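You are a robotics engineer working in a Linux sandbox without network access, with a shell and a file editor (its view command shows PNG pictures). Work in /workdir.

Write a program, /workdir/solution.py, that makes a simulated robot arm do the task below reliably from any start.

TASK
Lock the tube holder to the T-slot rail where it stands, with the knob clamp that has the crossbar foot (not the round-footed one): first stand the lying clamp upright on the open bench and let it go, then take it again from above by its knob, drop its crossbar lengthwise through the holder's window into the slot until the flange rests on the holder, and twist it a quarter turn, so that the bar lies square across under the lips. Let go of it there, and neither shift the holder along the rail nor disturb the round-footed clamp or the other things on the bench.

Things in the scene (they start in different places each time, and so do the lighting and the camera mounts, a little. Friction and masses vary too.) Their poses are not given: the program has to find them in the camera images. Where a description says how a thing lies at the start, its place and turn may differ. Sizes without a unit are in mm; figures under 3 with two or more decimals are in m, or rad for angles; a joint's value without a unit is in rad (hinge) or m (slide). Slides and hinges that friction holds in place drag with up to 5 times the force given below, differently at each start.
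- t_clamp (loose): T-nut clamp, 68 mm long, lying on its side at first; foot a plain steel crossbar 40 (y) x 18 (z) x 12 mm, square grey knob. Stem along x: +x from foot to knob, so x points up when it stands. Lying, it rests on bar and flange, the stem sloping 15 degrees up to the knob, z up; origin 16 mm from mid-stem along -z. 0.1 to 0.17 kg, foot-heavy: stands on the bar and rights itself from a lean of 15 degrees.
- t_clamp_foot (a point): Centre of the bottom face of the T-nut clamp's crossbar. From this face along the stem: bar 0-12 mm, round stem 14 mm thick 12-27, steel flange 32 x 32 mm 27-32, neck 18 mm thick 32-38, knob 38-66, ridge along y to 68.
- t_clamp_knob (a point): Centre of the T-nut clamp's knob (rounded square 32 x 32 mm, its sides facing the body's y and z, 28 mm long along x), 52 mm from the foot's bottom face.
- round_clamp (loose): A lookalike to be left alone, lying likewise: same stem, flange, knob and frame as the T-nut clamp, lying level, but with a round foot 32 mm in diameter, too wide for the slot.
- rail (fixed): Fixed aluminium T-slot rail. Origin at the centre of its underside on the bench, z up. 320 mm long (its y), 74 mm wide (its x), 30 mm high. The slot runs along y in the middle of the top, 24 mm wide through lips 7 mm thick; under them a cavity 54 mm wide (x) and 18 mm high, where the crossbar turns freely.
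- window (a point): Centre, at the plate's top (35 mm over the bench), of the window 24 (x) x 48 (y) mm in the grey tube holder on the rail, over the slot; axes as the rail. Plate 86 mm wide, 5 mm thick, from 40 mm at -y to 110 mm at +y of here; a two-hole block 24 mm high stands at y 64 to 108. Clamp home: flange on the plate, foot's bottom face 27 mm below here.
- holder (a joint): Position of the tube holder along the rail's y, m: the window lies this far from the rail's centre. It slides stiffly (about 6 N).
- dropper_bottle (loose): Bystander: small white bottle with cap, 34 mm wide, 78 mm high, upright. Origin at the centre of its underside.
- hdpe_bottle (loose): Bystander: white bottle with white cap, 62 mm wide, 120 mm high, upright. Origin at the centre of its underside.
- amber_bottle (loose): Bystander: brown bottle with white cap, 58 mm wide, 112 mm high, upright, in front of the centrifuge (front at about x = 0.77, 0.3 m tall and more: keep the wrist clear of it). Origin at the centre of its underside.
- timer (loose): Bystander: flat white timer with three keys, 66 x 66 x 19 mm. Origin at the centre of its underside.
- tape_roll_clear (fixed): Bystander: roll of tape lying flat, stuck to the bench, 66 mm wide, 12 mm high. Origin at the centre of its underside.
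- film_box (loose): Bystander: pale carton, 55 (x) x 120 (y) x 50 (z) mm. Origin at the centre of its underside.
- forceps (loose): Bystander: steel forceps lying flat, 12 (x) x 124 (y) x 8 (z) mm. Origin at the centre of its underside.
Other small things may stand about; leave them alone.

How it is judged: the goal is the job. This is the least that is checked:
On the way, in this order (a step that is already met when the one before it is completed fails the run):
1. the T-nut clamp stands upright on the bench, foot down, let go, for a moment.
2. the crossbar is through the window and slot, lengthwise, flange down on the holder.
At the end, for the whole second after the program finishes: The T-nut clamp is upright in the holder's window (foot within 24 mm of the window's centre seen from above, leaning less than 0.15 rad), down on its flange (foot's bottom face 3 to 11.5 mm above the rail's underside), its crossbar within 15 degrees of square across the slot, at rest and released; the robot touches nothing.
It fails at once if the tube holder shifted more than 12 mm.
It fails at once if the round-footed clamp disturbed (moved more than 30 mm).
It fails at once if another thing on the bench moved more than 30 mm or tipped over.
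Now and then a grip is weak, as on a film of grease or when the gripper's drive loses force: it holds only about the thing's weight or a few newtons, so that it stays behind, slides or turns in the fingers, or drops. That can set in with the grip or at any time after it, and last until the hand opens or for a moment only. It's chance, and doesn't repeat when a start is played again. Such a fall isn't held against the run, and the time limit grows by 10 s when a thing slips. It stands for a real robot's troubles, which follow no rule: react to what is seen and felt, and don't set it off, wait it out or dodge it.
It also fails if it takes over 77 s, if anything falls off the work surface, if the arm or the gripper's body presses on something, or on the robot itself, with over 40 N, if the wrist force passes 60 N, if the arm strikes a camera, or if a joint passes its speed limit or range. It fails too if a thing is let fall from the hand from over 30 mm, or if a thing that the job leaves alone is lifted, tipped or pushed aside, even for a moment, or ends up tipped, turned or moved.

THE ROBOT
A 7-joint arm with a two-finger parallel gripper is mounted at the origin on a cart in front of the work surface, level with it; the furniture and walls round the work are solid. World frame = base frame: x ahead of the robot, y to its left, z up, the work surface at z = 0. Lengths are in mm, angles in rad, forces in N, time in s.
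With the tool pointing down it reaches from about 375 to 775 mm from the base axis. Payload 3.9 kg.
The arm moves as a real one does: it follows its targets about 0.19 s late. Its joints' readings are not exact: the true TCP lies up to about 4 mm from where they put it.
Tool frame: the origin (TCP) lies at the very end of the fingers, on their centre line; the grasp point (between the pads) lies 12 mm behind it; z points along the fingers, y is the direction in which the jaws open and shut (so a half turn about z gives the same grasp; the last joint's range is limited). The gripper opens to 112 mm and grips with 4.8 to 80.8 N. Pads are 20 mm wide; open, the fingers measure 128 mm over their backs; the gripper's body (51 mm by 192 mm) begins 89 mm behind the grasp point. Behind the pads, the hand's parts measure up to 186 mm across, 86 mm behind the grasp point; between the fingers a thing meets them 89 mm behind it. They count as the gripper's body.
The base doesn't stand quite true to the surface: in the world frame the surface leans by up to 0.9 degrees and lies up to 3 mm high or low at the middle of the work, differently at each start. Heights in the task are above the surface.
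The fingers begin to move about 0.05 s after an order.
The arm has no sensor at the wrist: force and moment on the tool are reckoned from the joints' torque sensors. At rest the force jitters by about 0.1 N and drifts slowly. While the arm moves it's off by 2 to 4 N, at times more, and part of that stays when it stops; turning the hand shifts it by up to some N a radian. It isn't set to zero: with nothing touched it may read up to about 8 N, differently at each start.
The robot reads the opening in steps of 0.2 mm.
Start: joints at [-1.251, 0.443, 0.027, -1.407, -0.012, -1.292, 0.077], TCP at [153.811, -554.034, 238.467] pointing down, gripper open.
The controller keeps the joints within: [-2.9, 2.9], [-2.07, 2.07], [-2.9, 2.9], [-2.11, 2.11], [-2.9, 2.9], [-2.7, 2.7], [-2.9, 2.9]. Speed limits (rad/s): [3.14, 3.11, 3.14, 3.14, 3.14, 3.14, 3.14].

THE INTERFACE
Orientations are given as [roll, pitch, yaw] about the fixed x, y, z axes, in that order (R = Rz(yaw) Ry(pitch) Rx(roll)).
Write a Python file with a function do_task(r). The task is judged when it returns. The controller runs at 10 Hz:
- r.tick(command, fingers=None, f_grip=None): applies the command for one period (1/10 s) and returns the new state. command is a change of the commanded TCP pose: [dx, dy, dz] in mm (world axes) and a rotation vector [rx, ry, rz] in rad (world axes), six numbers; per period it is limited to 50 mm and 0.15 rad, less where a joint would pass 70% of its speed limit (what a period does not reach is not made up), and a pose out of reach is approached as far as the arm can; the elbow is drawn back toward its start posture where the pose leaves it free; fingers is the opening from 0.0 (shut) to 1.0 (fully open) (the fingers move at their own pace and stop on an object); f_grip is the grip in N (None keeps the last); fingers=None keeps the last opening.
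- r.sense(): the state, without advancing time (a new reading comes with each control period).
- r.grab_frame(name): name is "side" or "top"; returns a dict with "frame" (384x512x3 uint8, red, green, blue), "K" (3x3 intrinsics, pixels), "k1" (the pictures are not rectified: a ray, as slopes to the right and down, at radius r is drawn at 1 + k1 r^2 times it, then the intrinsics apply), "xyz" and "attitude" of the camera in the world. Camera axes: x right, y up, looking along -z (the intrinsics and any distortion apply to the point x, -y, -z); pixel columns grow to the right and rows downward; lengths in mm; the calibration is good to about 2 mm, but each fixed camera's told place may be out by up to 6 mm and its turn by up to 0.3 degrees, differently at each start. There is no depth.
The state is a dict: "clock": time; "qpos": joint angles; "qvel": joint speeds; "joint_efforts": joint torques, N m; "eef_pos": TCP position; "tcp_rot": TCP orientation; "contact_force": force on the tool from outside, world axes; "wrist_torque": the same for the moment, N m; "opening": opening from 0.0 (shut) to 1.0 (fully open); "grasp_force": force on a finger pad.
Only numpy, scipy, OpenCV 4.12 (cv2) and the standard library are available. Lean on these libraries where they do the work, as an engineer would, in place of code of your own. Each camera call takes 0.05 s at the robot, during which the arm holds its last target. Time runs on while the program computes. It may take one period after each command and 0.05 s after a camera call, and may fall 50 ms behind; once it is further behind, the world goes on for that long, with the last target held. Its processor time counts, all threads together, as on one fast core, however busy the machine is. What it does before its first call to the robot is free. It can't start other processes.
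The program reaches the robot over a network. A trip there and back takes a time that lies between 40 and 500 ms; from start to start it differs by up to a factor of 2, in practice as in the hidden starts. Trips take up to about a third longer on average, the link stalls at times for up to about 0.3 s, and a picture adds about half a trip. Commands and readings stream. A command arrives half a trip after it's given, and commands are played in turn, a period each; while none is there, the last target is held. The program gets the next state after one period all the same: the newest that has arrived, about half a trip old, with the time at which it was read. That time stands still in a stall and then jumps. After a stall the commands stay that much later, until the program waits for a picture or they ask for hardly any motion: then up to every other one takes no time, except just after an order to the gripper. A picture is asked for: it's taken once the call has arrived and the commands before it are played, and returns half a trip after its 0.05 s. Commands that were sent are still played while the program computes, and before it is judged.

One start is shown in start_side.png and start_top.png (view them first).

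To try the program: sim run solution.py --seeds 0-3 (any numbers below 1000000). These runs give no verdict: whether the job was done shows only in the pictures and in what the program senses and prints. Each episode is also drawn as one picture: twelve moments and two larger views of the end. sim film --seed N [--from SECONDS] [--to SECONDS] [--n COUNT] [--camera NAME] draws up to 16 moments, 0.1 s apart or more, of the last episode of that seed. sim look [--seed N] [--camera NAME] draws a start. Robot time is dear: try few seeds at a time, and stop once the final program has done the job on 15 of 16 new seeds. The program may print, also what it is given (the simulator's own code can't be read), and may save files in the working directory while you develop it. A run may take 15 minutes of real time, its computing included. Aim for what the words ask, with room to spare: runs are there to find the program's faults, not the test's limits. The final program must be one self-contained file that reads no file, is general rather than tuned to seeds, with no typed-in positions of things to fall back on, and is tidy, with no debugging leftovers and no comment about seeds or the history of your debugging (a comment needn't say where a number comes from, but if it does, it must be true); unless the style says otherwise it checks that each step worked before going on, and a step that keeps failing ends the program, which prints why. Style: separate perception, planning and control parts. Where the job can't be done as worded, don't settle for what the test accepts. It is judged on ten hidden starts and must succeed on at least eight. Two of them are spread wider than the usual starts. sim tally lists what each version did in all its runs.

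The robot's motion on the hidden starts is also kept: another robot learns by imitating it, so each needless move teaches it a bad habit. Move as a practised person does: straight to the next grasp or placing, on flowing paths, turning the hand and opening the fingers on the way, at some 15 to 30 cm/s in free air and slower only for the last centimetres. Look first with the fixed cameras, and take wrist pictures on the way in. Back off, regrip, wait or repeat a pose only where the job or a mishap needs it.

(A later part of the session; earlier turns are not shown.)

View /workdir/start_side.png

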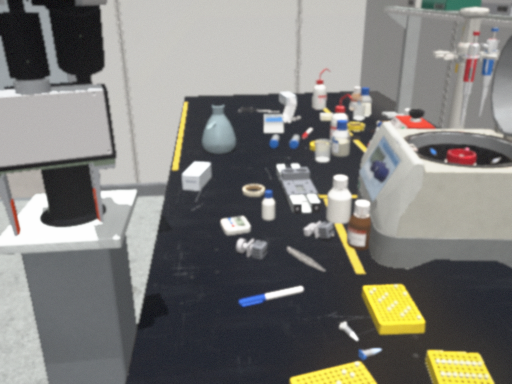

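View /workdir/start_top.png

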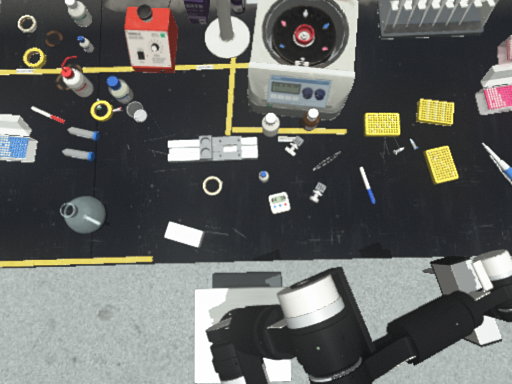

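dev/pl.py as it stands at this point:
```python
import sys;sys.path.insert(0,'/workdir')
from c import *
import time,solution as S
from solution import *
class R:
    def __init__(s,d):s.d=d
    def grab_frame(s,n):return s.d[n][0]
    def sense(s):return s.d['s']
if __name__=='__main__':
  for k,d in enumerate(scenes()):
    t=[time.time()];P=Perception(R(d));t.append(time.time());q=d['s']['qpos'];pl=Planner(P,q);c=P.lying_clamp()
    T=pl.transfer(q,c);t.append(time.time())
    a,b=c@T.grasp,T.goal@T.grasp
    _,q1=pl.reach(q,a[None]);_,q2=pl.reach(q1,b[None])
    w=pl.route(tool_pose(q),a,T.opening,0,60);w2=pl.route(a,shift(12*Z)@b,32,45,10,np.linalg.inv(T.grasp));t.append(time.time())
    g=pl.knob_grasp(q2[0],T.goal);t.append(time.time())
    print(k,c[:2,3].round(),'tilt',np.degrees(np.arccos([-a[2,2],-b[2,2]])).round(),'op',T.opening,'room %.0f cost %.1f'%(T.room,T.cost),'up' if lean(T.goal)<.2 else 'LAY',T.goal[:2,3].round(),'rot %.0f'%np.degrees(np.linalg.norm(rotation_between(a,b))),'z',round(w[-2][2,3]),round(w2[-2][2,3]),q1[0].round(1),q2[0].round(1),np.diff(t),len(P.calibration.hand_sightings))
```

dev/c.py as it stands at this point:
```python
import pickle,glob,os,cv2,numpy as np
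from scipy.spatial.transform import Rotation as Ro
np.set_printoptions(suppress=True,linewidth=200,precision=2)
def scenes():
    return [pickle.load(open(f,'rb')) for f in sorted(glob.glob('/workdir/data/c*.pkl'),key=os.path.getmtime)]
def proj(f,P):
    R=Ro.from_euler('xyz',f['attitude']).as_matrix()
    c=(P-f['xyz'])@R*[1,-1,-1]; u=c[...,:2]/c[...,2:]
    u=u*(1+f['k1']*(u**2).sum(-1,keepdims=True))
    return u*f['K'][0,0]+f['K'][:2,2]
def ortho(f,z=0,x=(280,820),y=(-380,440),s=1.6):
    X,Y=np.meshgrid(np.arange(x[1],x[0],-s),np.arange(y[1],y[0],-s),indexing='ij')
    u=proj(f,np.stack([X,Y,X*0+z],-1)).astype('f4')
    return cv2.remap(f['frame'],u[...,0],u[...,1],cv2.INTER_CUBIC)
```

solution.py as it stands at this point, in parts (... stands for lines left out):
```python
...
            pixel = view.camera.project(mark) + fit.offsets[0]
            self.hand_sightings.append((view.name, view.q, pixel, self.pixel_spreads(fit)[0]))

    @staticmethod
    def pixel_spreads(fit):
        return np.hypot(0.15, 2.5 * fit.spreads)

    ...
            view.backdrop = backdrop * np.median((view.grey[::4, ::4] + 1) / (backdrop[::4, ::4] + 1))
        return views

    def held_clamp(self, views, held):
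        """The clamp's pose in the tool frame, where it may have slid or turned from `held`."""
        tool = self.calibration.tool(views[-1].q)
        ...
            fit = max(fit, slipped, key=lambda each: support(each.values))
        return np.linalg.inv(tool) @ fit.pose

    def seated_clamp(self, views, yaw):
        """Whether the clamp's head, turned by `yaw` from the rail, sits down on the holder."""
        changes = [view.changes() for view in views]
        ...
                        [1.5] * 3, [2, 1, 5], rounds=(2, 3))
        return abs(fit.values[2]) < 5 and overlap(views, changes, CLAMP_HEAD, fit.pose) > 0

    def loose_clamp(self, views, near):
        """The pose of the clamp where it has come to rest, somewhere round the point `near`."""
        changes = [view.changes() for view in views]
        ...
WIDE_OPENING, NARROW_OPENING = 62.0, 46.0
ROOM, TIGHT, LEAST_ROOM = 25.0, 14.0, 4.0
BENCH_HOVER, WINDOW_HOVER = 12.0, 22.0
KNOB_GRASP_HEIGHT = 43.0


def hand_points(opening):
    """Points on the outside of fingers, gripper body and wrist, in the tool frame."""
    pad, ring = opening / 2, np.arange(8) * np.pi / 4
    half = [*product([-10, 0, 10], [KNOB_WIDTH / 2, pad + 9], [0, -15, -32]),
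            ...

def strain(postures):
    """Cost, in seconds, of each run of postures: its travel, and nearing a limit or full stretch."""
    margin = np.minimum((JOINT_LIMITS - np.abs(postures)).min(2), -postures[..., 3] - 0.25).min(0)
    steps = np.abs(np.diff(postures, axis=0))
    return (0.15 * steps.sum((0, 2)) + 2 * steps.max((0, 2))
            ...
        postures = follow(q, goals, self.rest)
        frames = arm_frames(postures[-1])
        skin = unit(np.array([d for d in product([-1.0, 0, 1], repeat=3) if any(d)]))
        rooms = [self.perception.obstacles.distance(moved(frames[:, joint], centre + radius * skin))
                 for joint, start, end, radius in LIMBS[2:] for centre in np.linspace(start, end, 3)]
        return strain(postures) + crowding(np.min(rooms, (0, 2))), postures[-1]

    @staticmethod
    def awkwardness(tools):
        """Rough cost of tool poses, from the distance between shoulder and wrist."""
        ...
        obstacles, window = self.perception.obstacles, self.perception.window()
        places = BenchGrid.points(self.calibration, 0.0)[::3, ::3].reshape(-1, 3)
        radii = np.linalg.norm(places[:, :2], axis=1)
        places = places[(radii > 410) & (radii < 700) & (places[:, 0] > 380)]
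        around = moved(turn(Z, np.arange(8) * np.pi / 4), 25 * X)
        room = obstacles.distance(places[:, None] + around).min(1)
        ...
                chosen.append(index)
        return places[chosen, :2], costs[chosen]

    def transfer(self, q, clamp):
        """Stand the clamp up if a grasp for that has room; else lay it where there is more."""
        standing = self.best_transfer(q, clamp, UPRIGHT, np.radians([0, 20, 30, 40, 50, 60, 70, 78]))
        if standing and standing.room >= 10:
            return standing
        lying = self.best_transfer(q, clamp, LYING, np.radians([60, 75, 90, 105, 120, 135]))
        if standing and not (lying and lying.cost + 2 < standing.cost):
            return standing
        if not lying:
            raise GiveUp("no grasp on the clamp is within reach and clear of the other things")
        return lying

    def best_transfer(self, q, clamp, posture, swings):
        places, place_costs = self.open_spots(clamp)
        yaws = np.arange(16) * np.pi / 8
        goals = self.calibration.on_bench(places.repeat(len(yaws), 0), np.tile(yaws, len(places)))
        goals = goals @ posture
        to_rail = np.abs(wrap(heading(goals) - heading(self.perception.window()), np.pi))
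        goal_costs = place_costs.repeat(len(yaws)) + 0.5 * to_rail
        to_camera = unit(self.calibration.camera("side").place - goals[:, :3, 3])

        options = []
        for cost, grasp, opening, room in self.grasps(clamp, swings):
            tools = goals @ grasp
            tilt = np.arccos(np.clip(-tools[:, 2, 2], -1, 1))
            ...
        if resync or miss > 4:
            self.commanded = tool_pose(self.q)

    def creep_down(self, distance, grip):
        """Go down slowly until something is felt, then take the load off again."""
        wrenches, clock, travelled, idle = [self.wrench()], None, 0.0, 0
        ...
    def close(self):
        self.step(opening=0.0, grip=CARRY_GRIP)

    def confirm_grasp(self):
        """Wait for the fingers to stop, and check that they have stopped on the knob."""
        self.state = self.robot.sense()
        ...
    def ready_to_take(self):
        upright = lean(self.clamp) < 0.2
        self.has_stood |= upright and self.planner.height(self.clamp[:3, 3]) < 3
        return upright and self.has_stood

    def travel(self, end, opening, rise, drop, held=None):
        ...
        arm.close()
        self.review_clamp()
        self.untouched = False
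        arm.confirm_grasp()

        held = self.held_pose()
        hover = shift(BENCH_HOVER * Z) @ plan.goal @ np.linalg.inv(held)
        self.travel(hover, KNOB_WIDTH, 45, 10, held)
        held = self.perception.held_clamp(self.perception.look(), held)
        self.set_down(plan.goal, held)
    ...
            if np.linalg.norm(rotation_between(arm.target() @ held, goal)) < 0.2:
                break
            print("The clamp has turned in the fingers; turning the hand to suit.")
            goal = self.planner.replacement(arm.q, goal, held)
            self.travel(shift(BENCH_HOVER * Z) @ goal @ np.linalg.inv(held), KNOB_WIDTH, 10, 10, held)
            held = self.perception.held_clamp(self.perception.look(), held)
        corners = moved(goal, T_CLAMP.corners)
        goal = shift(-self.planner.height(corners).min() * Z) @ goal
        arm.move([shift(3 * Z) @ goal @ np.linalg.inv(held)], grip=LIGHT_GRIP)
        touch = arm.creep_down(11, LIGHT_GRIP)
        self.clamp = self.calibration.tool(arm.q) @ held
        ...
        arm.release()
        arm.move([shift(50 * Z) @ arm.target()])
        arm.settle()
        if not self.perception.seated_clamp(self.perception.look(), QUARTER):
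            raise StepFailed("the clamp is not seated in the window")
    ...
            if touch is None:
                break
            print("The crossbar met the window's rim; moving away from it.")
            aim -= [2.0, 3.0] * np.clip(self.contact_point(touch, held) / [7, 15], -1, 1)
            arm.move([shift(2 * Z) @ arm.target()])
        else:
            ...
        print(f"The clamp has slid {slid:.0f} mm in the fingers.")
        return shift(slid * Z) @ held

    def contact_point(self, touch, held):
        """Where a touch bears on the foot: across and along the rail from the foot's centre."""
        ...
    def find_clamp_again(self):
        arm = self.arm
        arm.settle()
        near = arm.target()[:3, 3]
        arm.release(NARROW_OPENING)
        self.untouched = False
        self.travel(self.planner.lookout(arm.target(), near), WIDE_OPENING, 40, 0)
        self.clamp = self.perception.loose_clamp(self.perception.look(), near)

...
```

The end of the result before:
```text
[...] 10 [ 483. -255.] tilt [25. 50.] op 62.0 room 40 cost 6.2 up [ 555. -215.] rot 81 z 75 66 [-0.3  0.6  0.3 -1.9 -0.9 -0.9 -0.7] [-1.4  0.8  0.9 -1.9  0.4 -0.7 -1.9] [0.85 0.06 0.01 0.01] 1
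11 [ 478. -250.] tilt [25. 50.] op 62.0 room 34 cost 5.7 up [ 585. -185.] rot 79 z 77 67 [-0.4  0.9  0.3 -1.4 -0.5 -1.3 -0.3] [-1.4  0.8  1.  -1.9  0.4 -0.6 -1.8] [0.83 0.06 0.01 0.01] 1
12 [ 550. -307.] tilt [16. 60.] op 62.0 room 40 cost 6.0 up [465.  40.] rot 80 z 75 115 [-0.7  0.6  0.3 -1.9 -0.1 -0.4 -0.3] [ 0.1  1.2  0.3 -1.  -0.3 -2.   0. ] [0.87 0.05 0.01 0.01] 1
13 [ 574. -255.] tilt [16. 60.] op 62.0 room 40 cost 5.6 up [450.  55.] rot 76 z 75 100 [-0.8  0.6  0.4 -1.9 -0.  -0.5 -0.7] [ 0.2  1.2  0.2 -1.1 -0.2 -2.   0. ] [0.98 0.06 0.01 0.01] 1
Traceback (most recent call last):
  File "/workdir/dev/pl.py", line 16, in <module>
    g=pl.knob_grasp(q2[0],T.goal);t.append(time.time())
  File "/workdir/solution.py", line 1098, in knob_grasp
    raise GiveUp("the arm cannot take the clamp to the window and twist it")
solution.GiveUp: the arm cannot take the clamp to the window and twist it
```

```bash
cd /workdir; python3 - <<'E'
p='src/6_planning.py';s=open(p).read()
s=s.replace("(radii > 410) & (radii < 700)","(radii > NEAREST_STAND + 20) & (radii < 700)")
s=s.replace("KNOB_GRASP_HEIGHT = 43.0\n","""KNOB_GRASP_HEIGHT = 43.0
NEAREST_STAND = 445.0   # nearer the base, the elbow cannot fold enough for a grasp from above
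# Bent further than this, the wrist could fold the gripper's body into the forearm.
USABLE_RANGE = np.minimum(JOINT_LIMITS, [np.inf] * 5 + [2.2, np.inf])
""")
s=s.replace("(JOINT_LIMITS - np.abs(postures))","(USABLE_RANGE - np.abs(postures))")
a=s.index("        rooms = [self.perc");b=s.index("    @staticmethod\n    def awk")
s=s[:a]+'''        points = np.concatenate([moved(frames[:, joint], centre + radius * skin)
                                 for joint, start, end, radius in LIMBS[2:]
                                 for centre in np.linspace(start, end, 4)], axis=1)
        room = np.minimum(self.perception.obstacles.distance(points), self.height(points)).min(1)
        return strain(postures) + crowding(room - 10), postures[-1]

'''+s[b:]
a=s.index("    def transfer");b=s.index("        places, place_costs")
s=s[:a]+'''    def transfer(self, q, clamp):
        """Stand the clamp up if a grasp for that has room; else lay it where there is more."""
        standing = self.best_transfer(q, clamp, UPRIGHT,
                                      self.grasps(clamp, np.radians([0, 20, 30, 40, 50, 60, 70, 78])))
        if standing and standing.room >= 10:
            return standing
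        lying = self.best_transfer(q, clamp, LYING,
                                   self.grasps(clamp, np.radians([60, 75, 90, 105, 120, 135])))
        if standing and not (lying and lying.cost + 2 < standing.cost):
            return standing
        if not lying:
            raise GiveUp("no grasp on the clamp is within reach and clear of the other things")
        return lying

    def new_goal(self, q, held, posture):
        """Where to put down a clamp that has turned in the fingers."""
        plan = self.best_transfer(q, self.calibration.tool(q) @ held, posture,
                                  [(0.0, np.linalg.inv(held), KNOB_WIDTH, ROOM)])
        return plan and plan.goal

    def best_transfer(self, q, clamp, posture, grasps):
'''+s[b:]
s=s.replace("in self.grasps(clamp, swings):","in grasps:")
open(p,'w').write(s)
p='src/7_control.py';s=open(p).read()
s=s.replace('''            goal = self.planner.replacement(arm.q, goal, held)
''','''            goal = self.planner.new_goal(arm.q, held, UPRIGHT)
            if goal is None:
                raise StepFailed("the clamp cannot be stood up as it is held")
''')
s=s.replace("return upright and self.has_stood","return upright and self.has_stood and np.linalg.norm(self.clamp[:2, 3]) > NEAREST_STAND")
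s=s.replace('''        near = arm.target()[:3, 3]
''','''        if arm.holding:
            arm.holding = False
            arm.creep_down(60, LIGHT_GRIP)
        near = arm.target()[:3, 3]
''')
open(p,'w').write(s)
E
cat > dev/wrap.py <<'E'

# ---- development wrapper
import pickle as _pk, os as _os, time as _time, traceback as _tb
np.set_printoptions(suppress=True,linewidth=200,precision=1)
_do=do_task
class _Rec:
    def __init__(s,r):s.r=r;s.f=None
    def w(s,*a):
        if s.f:_pk.dump(a,s.f);s.f.flush()
    def sense(s):return s.r.sense()
    def tick(s,c,fingers=None,f_grip=None):
        o=s.r.tick(c,fingers=fingers,f_grip=f_grip);s.w('tick',c,fingers,f_grip,o);return o
    def grab_frame(s,n):
        f=s.r.grab_frame(n)
        if s.f is None:
            nm='/workdir/runs/%.3f.pkl'%f['xyz'][0];s.f=open(nm,'wb');print(nm)
        s.w('pic',n,f,s.r.sense());return f
def _d(T):return np.r_[T[:3,3],np.degrees(Rotation.from_matrix(T[:3,:3]).as_rotvec())]
def do_task(r):
    R=_Rec(r);G={}
    def hook(cls,name,fmt=None):
        o=getattr(cls,name)
        def f(*a,**k):
            t0=r.sense()['clock'];R.w('mark',name);v=o(*a,**k)
            print('%5.1f-%5.1f'%(t0,r.sense()['clock']),name,fmt(v,*a) if fmt else '');return v
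        setattr(cls,name,f)
    def lk(v,P):
        C=P.calibration;q=v[-1].q;E=tool_pose(q)@np.linalg.inv(C.tool(q))
        res=[(n[0],(px-C.camera(n).project(moved(C.tool(qq),C.HAND_MARK))).round(2).tolist()) for n,qq,px,sp in C.hand_sightings if any(qq is w.q for w in v)]
        return 'clamp %s win %s %s'%((E@P.lying_clamp())[:3,3],(E@P.window())[:3,3],res)
    hook(Perception,'look',lk)
    hook(Perception,'held_clamp',lambda v,P,V,h:_d(v@np.linalg.inv(h)))
    hook(Perception,'seated_clamp',lambda v,*a:v)
    hook(Perception,'loose_clamp',lambda v,*a:(v[:3,3],round(np.degrees(lean(v))),v[2,:3]))
    hook(Planner,'transfer',lambda T,P,q,c:'clamp %s tilts %s op %d room %.0f cost %.1f goal %s lean %.1f'%(c[:3,3],np.degrees(np.arccos([-(c@T.grasp)[2,2],-(T.goal@T.grasp)[2,2]])),T.opening,T.room,T.cost,T.goal[:3,3],lean(T.goal)))
    o=Arm.creep_down
    def cd(s,*a,**k):G['z']=s.commanded[2,3];return o(s,*a,**k)
    Arm.creep_down=cd
    hook(Arm,'creep_down',lambda v,A,*a:(v and 'after %.1f F %s'%(G['z']-tool_pose(v.q)[2,3],v.force),'xy err %s'%(A.state['eef_pos']-A.commanded[:3,3])[:2]))
    hook(Arm,'confirm_grasp',lambda v,A:(round(A.opening,1),round(A.state['grasp_force'],1)))
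    hook(Job,'held_pose',lambda v,J:'knob before %s'%moved(np.linalg.inv(J.calibration.tool(J.arm.q))@J.clamp,48*Z))
    hook(Job,'contact_point',lambda v,*a:v)
    #INJECT
    try:_do(R)
    except Exception:print(_tb.format_exc())
E
cat > dev/build.sh <<'E'
cd /workdir; cat src/*.py > solution.py; cat solution.py dev/wrap.py > dev/try.py
E
mkdir -p runs; sh dev/build.sh; export OPENBLAS_NUM_THREADS=1; python3 dev/pl.py | tail -5;  sim run dev/try.py --seeds 4-5 --film
```

```text
9 [ 634. -122.] tilt [ 6. 70.] op 46.0 room 10 cost 16.5 up [645.  85.] rot 127 z 77 60 [-0.3  0.8  0.5 -1.4 -0.5 -1.1 -0.5] [ 1.2  1.7 -1.1 -1.3  0.1 -1.   1.9] [0.92 0.05 0.01 0.01] 1
10 [ 483. -255.] tilt [25. 50.] op 62.0 room 40 cost 6.2 up [ 555. -215.] rot 81 z 75 66 [-0.3  0.6  0.3 -1.9 -0.9 -0.9 -0.7] [-1.4  0.8  0.9 -1.9  0.4 -0.7 -1.9] [0.9  0.07 0.01 0.01] 1
11 [ 478. -250.] tilt [25. 50.] op 62.0 room 34 cost 5.7 up [ 585. -185.] rot 79 z 77 67 [-0.4  0.9  0.3 -1.4 -0.5 -1.3 -0.3] [-1.4  0.8  1.  -1.9  0.4 -0.6 -1.8] [0.86 0.06 0.01 0.01] 1
12 [ 550. -307.] tilt [16. 60.] op 62.0 room 40 cost 6.0 up [465.  40.] rot 80 z 75 115 [-0.7  0.6  0.3 -1.9 -0.1 -0.4 -0.3] [ 0.1  1.2  0.3 -1.  -0.3 -2.   0. ] [0.94 0.06 0.01 0.01] 1
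13 [ 574. -255.] tilt [26. 50.] op 62.0 room 40 cost 6.1 up [495.  70.] rot 89 z 75 85 [-0.6  0.6  0.  -1.9  0.7 -0.5  1.6] [ 0.7  1.1 -0.3 -1.3 -0.3 -1.5  2.6] [1.09 0.06 0.01 0.01] 1
seed 4: ran (28.77 s, 1.77 s of it while the program computed)
  peaks (forces smoothed over 0.04 s; joint_speed as a share of its limit): {'wrist_N': 23.85, 'joint_speed': 0.43}
  printed:
    /workdir/runs/275.533.pkl
      1.3-  1.4 transfer clamp [576.9 -60.2   9.8] tilts [45.4 30.1] op 62 room 38 cost 5.1 goal [585.  -50.    1.2] lean 0.0
      5.7-  6.2 look clamp [577.6 -62.3  14.1] win [609.2 250.7  39.9] [('t', [-0.04, 0.31]), ('s', [0.17, 0.07])]
      6.2-  6.2 confirm_grasp (32.0, 22.0)
      6.2-  6.2 held_pose knob before [-0.1 -0.7 -9.8]
      9.0-  9.3 look clamp [577.3 -60.5  12.2] win [609.2 253.3  38.6] [('t', [0.08, 0.04]), ('s', [-0.02, -0.1])]
      9.3-  9.3 held_clamp [-0.3  0.   2.   0.  -1.4 -0. ]
      9.7- 11.3 creep_down (None, 'xy err [ 0.2 -0.4]')
    Step failed: the clamp was not felt to meet the bench.
     14.0- 14.3 look clamp [577.4 -60.2  12.6] win [608.7 253.5  38.8] [('t', [-0.02, 0.03]), ('s', [0.11, -0.0])]
     14.3- 14.6 loose_clamp (array([585.2, -49.1,   0.8]), 0, array([-0.,  0.,  1.]))
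     17.3- 17.7 confirm_grasp (32.0, 21.8)
     17.7- 17.7 held_pose knob before [ 0.3 -0.3 -4.6]
     20.2- 20.5 look clamp [577.2 -60.3  12.1] win [608.5 253.9  38. ] [('t', [0.35, -0.17]), ('s', [0.09, -0.33])]
     20.5- 20.5 held_clamp [ 1.6  0.  -0.9 -0.  -0.3  0. ]
     21.1- 22.2 creep_down (None, 'xy err [-0.2 -0.5]')
     22.9- 23.8 creep_down ('after 3.8 F [-1.9 -0.  11.7]', 'xy err [-0.2 -0.6]')
     27.1- 27.4 look clamp [577.3 -60.1  12.1] win [608.5 254.3  38.2] [('t', [0.14, -0.1]), ('s', [-0.03, 0.39])]
     27.4- 27.4 seated_clamp True
    The clamp is locked in the holder's window.
seed 5: ran (35.14 s, 1.97 s of it while the program computed)
  peaks (forces smoothed over 0.04 s; joint_speed as a share of its limit): {'wrist_N': 54.96, 'joint_speed': 0.37}
  printed:
    /workdir/runs/238.391.pkl
      1.6-  1.6 transfer clamp [ 610.  -326.4    4.9] tilts [15.2 59.4] op 62 room 40 cost 6.3 goal [ 465.  -200.    -1.9] lean 0.0
      4.8-  5.2 look clamp [ 611.9 -324.8    7. ] win [546.3 184.6  40.9] [('t', [-0.01, -0.05]), ('s', [-0.02, 0.08])]
      5.2-  5.2 confirm_grasp (32.0, 21.8)
      5.2-  5.2 held_pose knob before [ 2.5 -0.7 -7.2]
      8.2-  8.5 look clamp [ 611.1 -323.8    4.8] win [544.4 185.   40.6] [('t', [-0.02, -0.15]), ('s', [0.0, -0.06])]
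      8.5-  8.5 held_clamp [-0.5 -0.   1.5 -0.  -0.8 -0. ]
      8.9-  9.9 creep_down ('after 2.8 F [-0.2  1.9  9.3]', 'xy err [-0.5 -0.6]')
     13.2- 13.5 confirm_grasp (32.0, 21.9)
     13.5- 13.5 held_pose knob before [ 1.1 -0.7 -7.3]
     16.7- 17.1 look clamp [ 611.7 -323.     5.3] win [544.4 187.7  39.7] [('t', [0.17, -0.1]), ('s', [-0.02, -0.09])]
     17.1- 17.2 held_clamp [ -1.6   0.    3.2   0.  -52.1  -0. ]
    The clamp has slid -11 mm in the fingers.
     17.8- 18.9 creep_down (None, 'xy err [-0.5 -0.1]')
     19.5- 20.8 creep_down (None, 'xy err [2.5 0.8]')
     20.8- 21.1 look clamp [ 611.6 -323.1    4.9] win [544.2 187.9  39.2] [('t', [0.09, -0.12]), ('s', [-0.08, -0.11])]
     21.1- 21.1 seated_clamp True
    Step failed: the hand bumped into something.
     23.0- 23.4 creep_down ('after 0.1 F [-3.2 -0.1 12.7]', 'xy err [0. 0.]')
     26.4- 26.7 look clamp [ 611.2 -322.1    4. ] win [543.6 188.6  38.9] [('t', [-0.09, -0.05]), ('s', [-0.08, 0.05])]
     26.7- 27.0 loose_clamp (array([546.2, 188.4,   8. ]), 1, array([-0.,  0.,  1.]))
     29.9- 30.2 confirm_grasp (32.0, 21.9)
     30.2- 30.2 held_pose knob before [ 1.   3.1 -8.4]
     33.5- 33.8 look clamp [ 611.5 -322.9    4.5] win [544.4 187.9  39.2] [('t', [0.04, 0.27]), ('s', [-0.25, 0.9])]
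     33.8- 33.8 seated_clamp True
    The clamp is locked in the holder's window.
seed 4 drawn, picture: /workdir/pics/film_22_4.png
seed 5 drawn, picture: /workdir/pics/film_22_5.png
2 run
Traceback (most recent call last):
  File "/workdir/dev/pl.py", line 16, in <module>
    g=pl.knob_grasp(q2[0],T.goal);t.append(time.time())
  File "/workdir/solution.py", line 1111, in knob_grasp
    raise GiveUp("the arm cannot take the clamp to the window and twist it")
solution.GiveUp: the arm cannot take the clamp to the window and twist it
```

View /workdir/pics/film_22_5.png

```bash
cd /workdir; cat >> dev/c.py <<'E'
def load(n):
    f=open(glob.glob('/workdir/runs/%s*'%n)[0],'rb');o=[]
    try:
        while 1:o.append(pickle.load(f))
    except EOFError:return o
E
cat > dev/tk.py <<'E'
import sys
from c import *
np.set_printoptions(precision=1)
L=[e for e in load(sys.argv[1]) if e[0]=='tick'];P=L[0][4]['eef_pos'].copy();print(P)
for _,c,f,g,s in L:
    P+=c[:3]
    if float(sys.argv[2])<=s['clock']<=float(sys.argv[3]):print('%.2f'%s['clock'],P,s['eef_pos']-P,'z %.1f'%s['eef_pos'][2],s['contact_force'],(s['wrist_torque']*100).round(),'%.1f %.0f'%(s['opening']*112,s['grasp_force']),g or '')
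E
cat > dev/pv.py <<'E'
import sys
from c import *
rows=[]
for n in sys.argv[1:]:
  L=[e for e in load(n) if e[0]=='pic'][2:]
  for cam in('top','side'):
    T=[]
    for _,nm,f,s in L:
        if nm==cam:
            u=proj(f,s['eef_pos']);T.append(cv2.resize(cv2.getRectSubPix(f['frame'],(70,70),(round(u[0])+.5,round(u[1])+.5)),None,fx=4,fy=4,interpolation=cv2.INTER_CUBIC))
    T=(T+[T[0]*0]*6)[:6];rows.append(np.hstack(T))
cv2.imwrite('/workdir/pics/a.png',np.vstack(rows)[...,::-1])
E
python3 dev/tk.py 275.533 9.2 11.7; python3 dev/tk.py 275.533 22.8 27; python3 dev/tk.py 238.391 18.8 22.2; python3 dev/pv.py 275.533 238.391
```

View /workdir/pics/a.png

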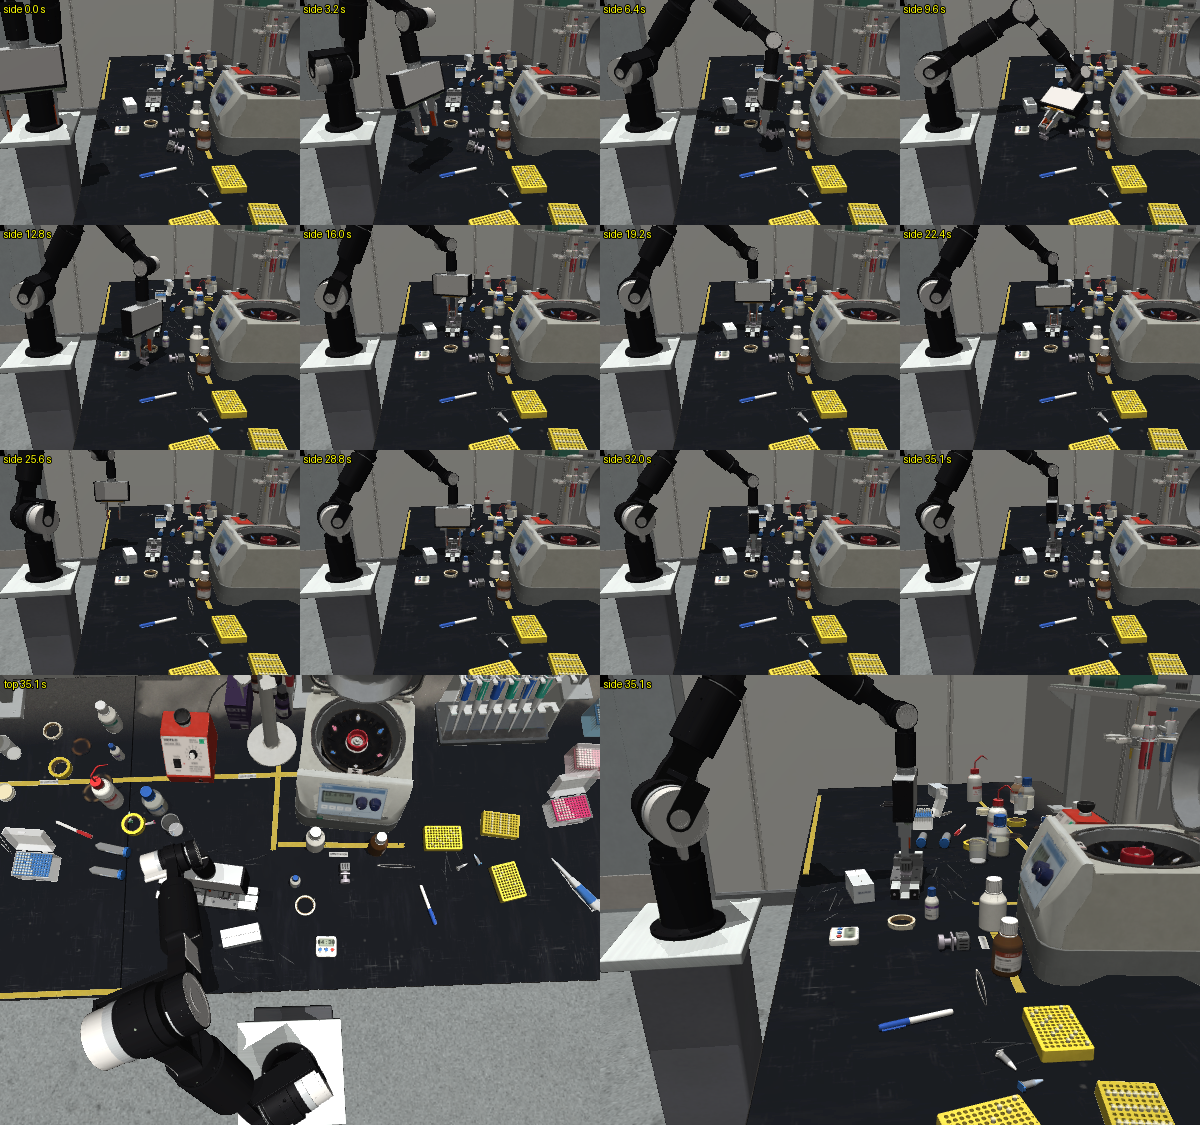

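```text
[ 153.7 -553.7  237.8]
9.39 [585.7 -52.5  52.3] [0.8 0.3 1.3] z 53.6 [-2.7  0.9 -0.8] [ 83.  43. -14.] 32.0 12 12.0
9.49 [585.8 -52.1  50. ] [ 0.8 -0.5  3.8] z 53.8 [-2.7  1.1 -0.3] [ 81.  45. -13.] 32.0 12 
9.59 [585.9 -51.7  48.2] [ 1.2 -1.6  6. ] z 54.2 [-2.7  0.4  0.2] [ 68.  44. -11.] 32.0 12 
9.69 [585.9 -51.7  48. ] [ 1.  -2.3  4.5] z 52.5 [-1.5  0.5 -0.6] [77. 27. -9.] 32.0 12 
9.79 [585.9 -51.7  47.3] [ 0.6 -0.9  2.5] z 49.8 [-1.4  0.2 -2. ] [76. 20. -6.] 32.0 12 12.0
9.89 [585.9 -51.7  46.6] [0.5 0.2 1.8] z 48.4 [-1.7  0.3 -1.3] [74. 25. -8.] 32.0 12 
9.99 [585.9 -51.7  45.9] [0.  0.4 1.8] z 47.7 [-1.3  0.8 -1.3] [82. 19. -8.] 32.0 12 
10.09 [585.9 -51.7  45.2] [-0.3  0.1  2.1] z 47.3 [-1.8  1.2 -1.5] [ 92.  26. -12.] 32.0 12 
10.19 [585.9 -51.7  44.5] [-0.4 -0.3  2.6] z 47.2 [-2.1  1.9  0.7] [ 80.  35. -14.] 32.0 12 
10.29 [585.9 -51.7  43.8] [-0.6 -0.7  3.1] z 46.9 [-2.4  1.6  1.4] [ 69.  36. -11.] 32.0 12 
10.38 [585.9 -51.7  43.1] [-0.7 -0.9  3.3] z 46.4 [-3.1  1.4  1.1] [ 68.  54. -20.] 32.0 12 
10.49 [585.9 -51.7  42.4] [-0.5 -1.   3.3] z 45.7 [-3.6  1.1  2.1] [ 62.  66. -21.] 32.0 12 
10.58 [585.9 -51.7  41.7] [-0.3 -1.1  3.5] z 45.2 [-3.5  1.8  1.7] [ 71.  64. -23.] 32.0 12 
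10.69 [585.9 -51.7  41. ] [-0.1 -1.1  3.6] z 44.6 [-3.8  1.6  1.5] [ 72.  66. -25.] 32.0 12 
10.79 [585.9 -51.7  40.3] [0.  0.1 3.1] z 43.5 [-4.2  1.1  0.5] [ 64.  70. -24.] 32.0 12 
10.89 [585.9 -51.7  39.6] [0.1 0.5 2.7] z 42.3 [-4.1  2.5  1.6] [ 83.  72. -28.] 32.0 12 
10.99 [585.9 -51.7  38.9] [0.1 0.3 2.5] z 41.4 [-3.7  2.8  1.1] [ 89.  63. -26.] 32.0 12 
11.09 [585.9 -51.7  38.2] [ 0.1 -0.   2.4] z 40.7 [-3.2  2.5  1.4] [ 85.  58. -22.] 32.0 12 
11.19 [585.9 -51.7  37.5] [ 0.2 -0.3  2.4] z 39.9 [-3.4  2.7  1.5] [ 88.  60. -23.] 32.0 12 
11.29 [585.9 -51.7  36.8] [ 0.2 -0.4  2.4] z 39.2 [-3.7  3.   1.7] [ 87.  63. -25.] 32.0 12 
11.39 [585.9 -51.7  36.8] [ 0.1 -0.4  1.6] z 38.5 [-4.   3.4  2.1] [ 95.  69. -28.] 32.0 12 22.0
11.48 [585.9 -51.7  36.8] [ 0.  -0.3  0.9] z 37.8 [-3.7  3.1  0.7] [101.  61. -25.] 38.6 0 
11.59 [585.9 -51.7  36.8] [-0.  -0.4  0.6] z 37.5 [-3.7  2.8  0.7] [ 97.  58. -24.] 51.6 0 
11.69 [585.9 -51.7  36.8] [ 0.  -0.4  0.5] z 37.4 [-3.4  2.9  0.4] [ 98.  54. -24.] 60.4 0 
[ 153.7 -553.7  237.8]
22.85 [608.4 253.6  56.8] [1.7 0.4 5.9] z 62.7 [ 3.6  1.4 -3. ] [ 29. -51.  23.] 32.0 12 
22.95 [608.4 253.6  56.1] [ 0.8 -0.   3.2] z 59.3 [ 4.5  1.4 -2.5] [ 26. -65.  28.] 32.0 12 12.0
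23.05 [608.4 253.6  55.4] [ 0.5 -0.1  2.6] z 58.0 [ 4.3  1.6 -1. ] [ 23. -66.  27.] 32.0 12 
23.15 [608.4 253.6  54.7] [ 0.5 -0.2  2.6] z 57.3 [ 3.5  1.5 -0.6] [ 22. -54.  22.] 32.0 12 
23.25 [608.4 253.6  54. ] [ 0.4 -0.2  2.6] z 56.6 [3.4 1.3 0. ] [ 14. -55.  21.] 32.0 12 
23.35 [608.4 253.6  53.3] [ 0.2 -0.3  2.4] z 55.7 [ 3.   1.  -0.3] [ 11. -47.  18.] 32.0 12 
23.44 [608.4 253.6  52.6] [ 0.1 -0.4  2.4] z 55.0 [ 3.2  0.9 -0.1] [  8. -51.  19.] 32.0 12 
23.54 [608.4 253.6  51.9] [-0.  -0.4  2.3] z 54.2 [ 3.5  1.2 -0.8] [ 18. -55.  22.] 32.0 12 
23.65 [608.4 253.6  51.2] [-0.2 -0.4  2.1] z 53.3 [ 3.2  1.1 -1.4] [ 18. -48.  20.] 32.0 12 
23.75 [608.4 253.6  50.5] [-0.2 -0.5  2.5] z 53.0 [1.9 1.  7.1] [ 24. -15.  15.] 32.0 12 
23.84 [608.4 253.6  53.4] [-0.2 -0.6 -0.4] z 52.9 [ 1.3  1.1 11.4] [27.  4. 14.] 32.0 12 
23.95 [608.4 253.6  53.4] [-0.2 -0.5 -0.4] z 53.0 [ 2.9  1.7 10.2] [ 40. -36.  12.] 32.0 12 12.0
24.05 [608.4 253.6  53.4] [-0.3 -0.6 -0.4] z 53.0 [4.2 2.  8.5] [ 47. -71.  12.] 32.0 12 
24.15 [608.4 253.6  53.4] [-0.4 -0.6 -0.5] z 53.0 [2.8 1.6 9.4] [ 42. -39.   9.] 32.0 12 
24.24 [608.4 253.6  53.5] [-0.4 -0.3 -0.5] z 52.9 [ 3.9 -0.6 10.7] [-13. -62.  14.] 32.0 12 
24.35 [608.5 253.6  53.5] [ 0.2  1.1 -0.6] z 52.9 [ 1.3  1.8 14.8] [40. 15. 18.] 32.0 12 
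24.44 [608.5 253.6  53.6] [ 1.1  2.1 -0.9] z 52.7 [ 0.8  0.9 23.3] [13. 25. 11.] 32.0 12 
24.54 [608.5 253.6  53.7] [ 1.5  2.3 -1. ] z 52.7 [ 3.2  1.8 22.6] [ 29. -31.  19.] 32.0 12 
24.64 [608.6 253.7  53.7] [ 1.8  2.5 -1.1] z 52.7 [ 3.2  1.8 23.2] [ 25. -34.  17.] 32.0 12 
24.75 [608.6 253.7  53.8] [ 2.   2.8 -1.1] z 52.7 [ 3.3  2.9 21.3] [ 51. -35.  20.] 32.0 12 
24.84 [608.6 253.7  53.9] [ 1.9  2.9 -1.2] z 52.7 [ 2.3  1.8 20.9] [ 32. -15.  10.] 32.0 12 
24.94 [608.7 253.7  53.9] [ 1.9  3.  -1.3] z 52.7 [ 1.1  3.2 21.9] [50. -0. 14.] 32.0 12 
25.05 [608.7 253.7  54. ] [ 1.8  3.1 -1.3] z 52.6 [ 2.6  4.3 21.4] [ 65. -23.  23.] 32.0 12 
25.15 [608.8 253.7  54. ] [ 1.7  3.2 -1.4] z 52.6 [ 3.2  4.6 20.3] [ 69. -31.  24.] 32.0 12 
25.25 [608.8 253.7  54.1] [ 1.6  3.2 -1.5] z 52.6 [ 0.   4.1 21.5] [59. 10. 19.] 32.0 12 
25.35 [608.8 253.7  54.1] [ 1.5  3.3 -1.5] z 52.6 [ 1.   2.6 20.7] [31. -0.  9.] 32.0 12 
25.45 [608.8 253.7  54.1] [ 1.5  3.3 -1.5] z 52.6 [ 0.8  3.4 20.1] [44.  1. 13.] 32.0 12 
25.55 [608.8 253.7  54.2] [ 1.5  3.4 -1.5] z 52.6 [ 0.7  4.4 20.8] [64. -0. 20.] 32.0 12 
25.65 [608.8 253.7  54.2] [ 1.5  3.4 -1.5] z 52.6 [ 1.8  5.  19.7] [ 74. -12.  21.] 32.0 12 
25.74 [608.8 253.7  54.2] [ 1.5  3.4 -1.5] z 52.6 [ 1.7  5.  19.9] [ 73. -17.  19.] 32.0 12 
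25.84 [608.8 253.7  54.2] [ 1.3  3.1 -1.6] z 52.6 [ 5.   9.5 22.9] [181. -96.  21.] 32.0 12 
25.95 [608.8 253.7  54.2] [ 0.6  2.1 -1.8] z 52.3 [5.6 9.8 8.5] [142. -71.  28.] 32.0 1 22.0
25.98 [608.8 253.7  54.2] [-0.4  1.4 -2.4] z 51.7 [ 0.2  5.3 -2.6] [ 83. -11.  28.] 33.9 0 
26.15 [608.8 253.7  54.2] [-1.8 -1.  -2.9] z 51.3 [ 1.3  5.7 -0.3] [ 90. -22.  28.] 52.6 0 
26.25 [608.8 253.7  56.8] [-1.2 -0.7 -4.6] z 52.2 [ 1.7  5.5 -0.7] [ 82. -22.  25.] 60.6 0 
26.34 [608.8 253.7  63.7] [ -0.8  -0.5 -10.5] z 53.2 [ 0.8  5.6 -1.6] [82. -3. 28.] 61.8 0 
26.45 [608.8 253.7  73.1] [ -1.2  -0.7 -18.5] z 54.7 [ 0.2  5.8 -2.3] [87.  2. 30.] 62.0 0 
26.54 [608.8 253.7  83.6] [ -1.3  -0.8 -24.5] z 59.1 [-0.6  4.2 -1.7] [62. 12. 24.] 62.0 0 
26.64 [608.7 253.7  93.3] [ -0.7  -0.6 -25.1] z 68.2 [-0.6  5.  -1.4] [75. 13. 28.] 62.0 0 
26.75 [608.7 253.7 100.7] [  0.   -0.4 -20.8] z 79.9 [-0.8  5.6 -0.6] [87. 14. 33.] 62.0 0 
26.85 [608.7 253.7 104.1] [  0.3  -0.3 -14.1] z 89.9 [-0.6  5.4 -1.3] [79. 16. 30.] 62.0 0 
26.94 [608.7 253.7 104.2] [ 0.5 -0.2 -6.9] z 97.3 [-1.2  5.5 -1.2] [81. 27. 32.] 62.0 0 
[ 153.9 -554.   238.1]
18.80 [544.  185.9  64.8] [-0.7 -0.3  1.7] z 66.6 [ 0.4 -7.6 -1.8] [-237.  -21.  147.] 31.7 60 
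18.91 [544.  185.9  64.1] [-0.5 -0.1  1.8] z 65.9 [ 0.8 -7.2 -1.2] [-227.  -20.  141.] 31.7 60 
19.01 [544.  185.9  62.1] [-0.3 -0.2  3.2] z 65.3 [ 0.3 -7.3 -1.1] [-231.   -3.  139.] 32.0 12 12.0
19.10 [544.  186.1  57.3] [-0.2 -0.2  7.3] z 64.6 [ 0.3 -7.4 -1.3] [-233.   -8.  141.] 32.0 12 
19.21 [544.  186.2  51.5] [ 0.1 -0.1 11.2] z 62.6 [-0.6 -6.2 -0.5] [-203.   33.  112.] 32.0 12 
19.31 [544.  186.3  46.5] [ 1.   0.2 12.8] z 59.3 [ 0.8 -7.2 -0.6] [-232.   -8.  139.] 32.0 12 
19.41 [544.  186.3  44.2] [ 2.2  0.7 10.7] z 54.9 [ 2.  -7.1 -1. ] [-224.  -51.  146.] 32.0 12 
19.51 [544.  186.3  44.2] [2.6 1.  7.5] z 51.7 [-3.4 -8.  23.3] [-247.   72.  171.] 32.0 12 
19.61 [544.  186.3  43.5] [2.6 1.1 6.5] z 50.0 [-3.4 -8.  23.9] [-252.   78.  175.] 32.0 12 12.0
19.70 [544.  186.3  42.8] [2.6 1.3 6.1] z 48.9 [-2.8 -7.4 24.1] [-234.   68.  168.] 32.0 12 
19.80 [544.  186.3  42.1] [2.6 1.3 5.9] z 48.0 [-2.1 -6.9 24.8] [-227.   63.  166.] 32.0 12 
19.90 [544.  186.3  41.4] [2.6 1.3 5.8] z 47.2 [-2.5 -7.  24.1] [-229.   67.  161.] 32.0 12 
20.01 [544.  186.3  40.7] [2.6 1.4 5.6] z 46.3 [-1.7 -7.3 23.7] [-232.   34.  171.] 32.0 12 
20.10 [544.  186.3  40. ] [2.6 1.3 5.5] z 45.5 [-1.6 -6.6 23.4] [-212.   32.  157.] 32.0 12 
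20.21 [544.  186.3  39.3] [2.6 1.3 5.4] z 44.7 [-1.1 -6.  23.9] [-200.   29.  147.] 32.0 12 
20.31 [544.  186.3  38.6] [2.6 1.2 5.3] z 43.9 [-1.2 -6.1 23.7] [-203.   35.  144.] 32.0 12 
20.40 [544.  186.3  37.9] [2.6 1.1 5.3] z 43.2 [-0.9 -6.5 23.6] [-211.   29.  148.] 32.0 12 
20.51 [544.  186.3  37.2] [2.6 1.  5.2] z 42.4 [ 0.1 -6.3 23.3] [-206.   -6.  151.] 32.0 12 
20.60 [544.  186.3  36.5] [2.5 1.  5.2] z 41.7 [ 0.8 -6.6 23.6] [-218.  -22.  159.] 32.0 12 
20.70 [544.  186.3  35.8] [2.5 0.9 5.1] z 40.9 [ 1.  -7.  23.6] [-228.  -18.  163.] 32.0 12 
20.81 [544.  186.3  35.1] [2.5 0.8 5. ] z 40.1 [ 0.7 -6.9 23.5] [-225.  -11.  156.] 32.0 12 
21.23 [544.1 186.3  35.1] [2.5 0.7 3.5] z 38.6 [ 2.  -7.1 26.7] [-236.  -22.  165.] 32.0 14 12.0
21.32 [544.1 186.4  35.1] [2.4 0.6 3.4] z 38.6 [ 1.4 -7.  27.5] [-228.   -8.  150.] 32.0 14 
21.43 [544.2 186.4  35.2] [2.4 0.7 3.4] z 38.6 [ 1.8 -6.1 27. ] [-196.  -17.  132.] 32.0 14 
21.52 [544.2 186.4  35.2] [2.4 0.9 3.4] z 38.6 [ 0.9 -8.  28.1] [-227.  -24.  148.] 32.0 15 
21.62 [544.3 186.5  35.3] [2.7 1.9 3.1] z 38.4 [-7.  -9.1 46.6] [-260.  219.  140.] 32.0 24 
21.72 [544.2 186.4  35.2] [3.2 3.4 3.2] z 38.4 [-7.5 -5.4 53.2] [-150.  232.  105.] 32.0 29 
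21.82 [544.1 186.3  35.1] [3.5 4.3 3.3] z 38.4 [-5.3 -6.1 50.5] [-162.  183.   94.] 32.0 30 
21.92 [544.1 186.3  35.1] [3.4 3.5 3.4] z 38.5 [ 1.9 -2.8 34. ] [-80.  -9. 107.] 32.0 29 
22.02 [544.1 186.3  35.1] [3.2 2.  3.4] z 38.6 [ 3.7 -4.4 22.4] [-144.  -62.  148.] 32.0 25 
22.12 [544.1 186.3  35.1] [3.2 1.2 3.4] z 38.5 [ 0.5 -5.8 26. ] [-170.   27.  136.] 32.0 25
```

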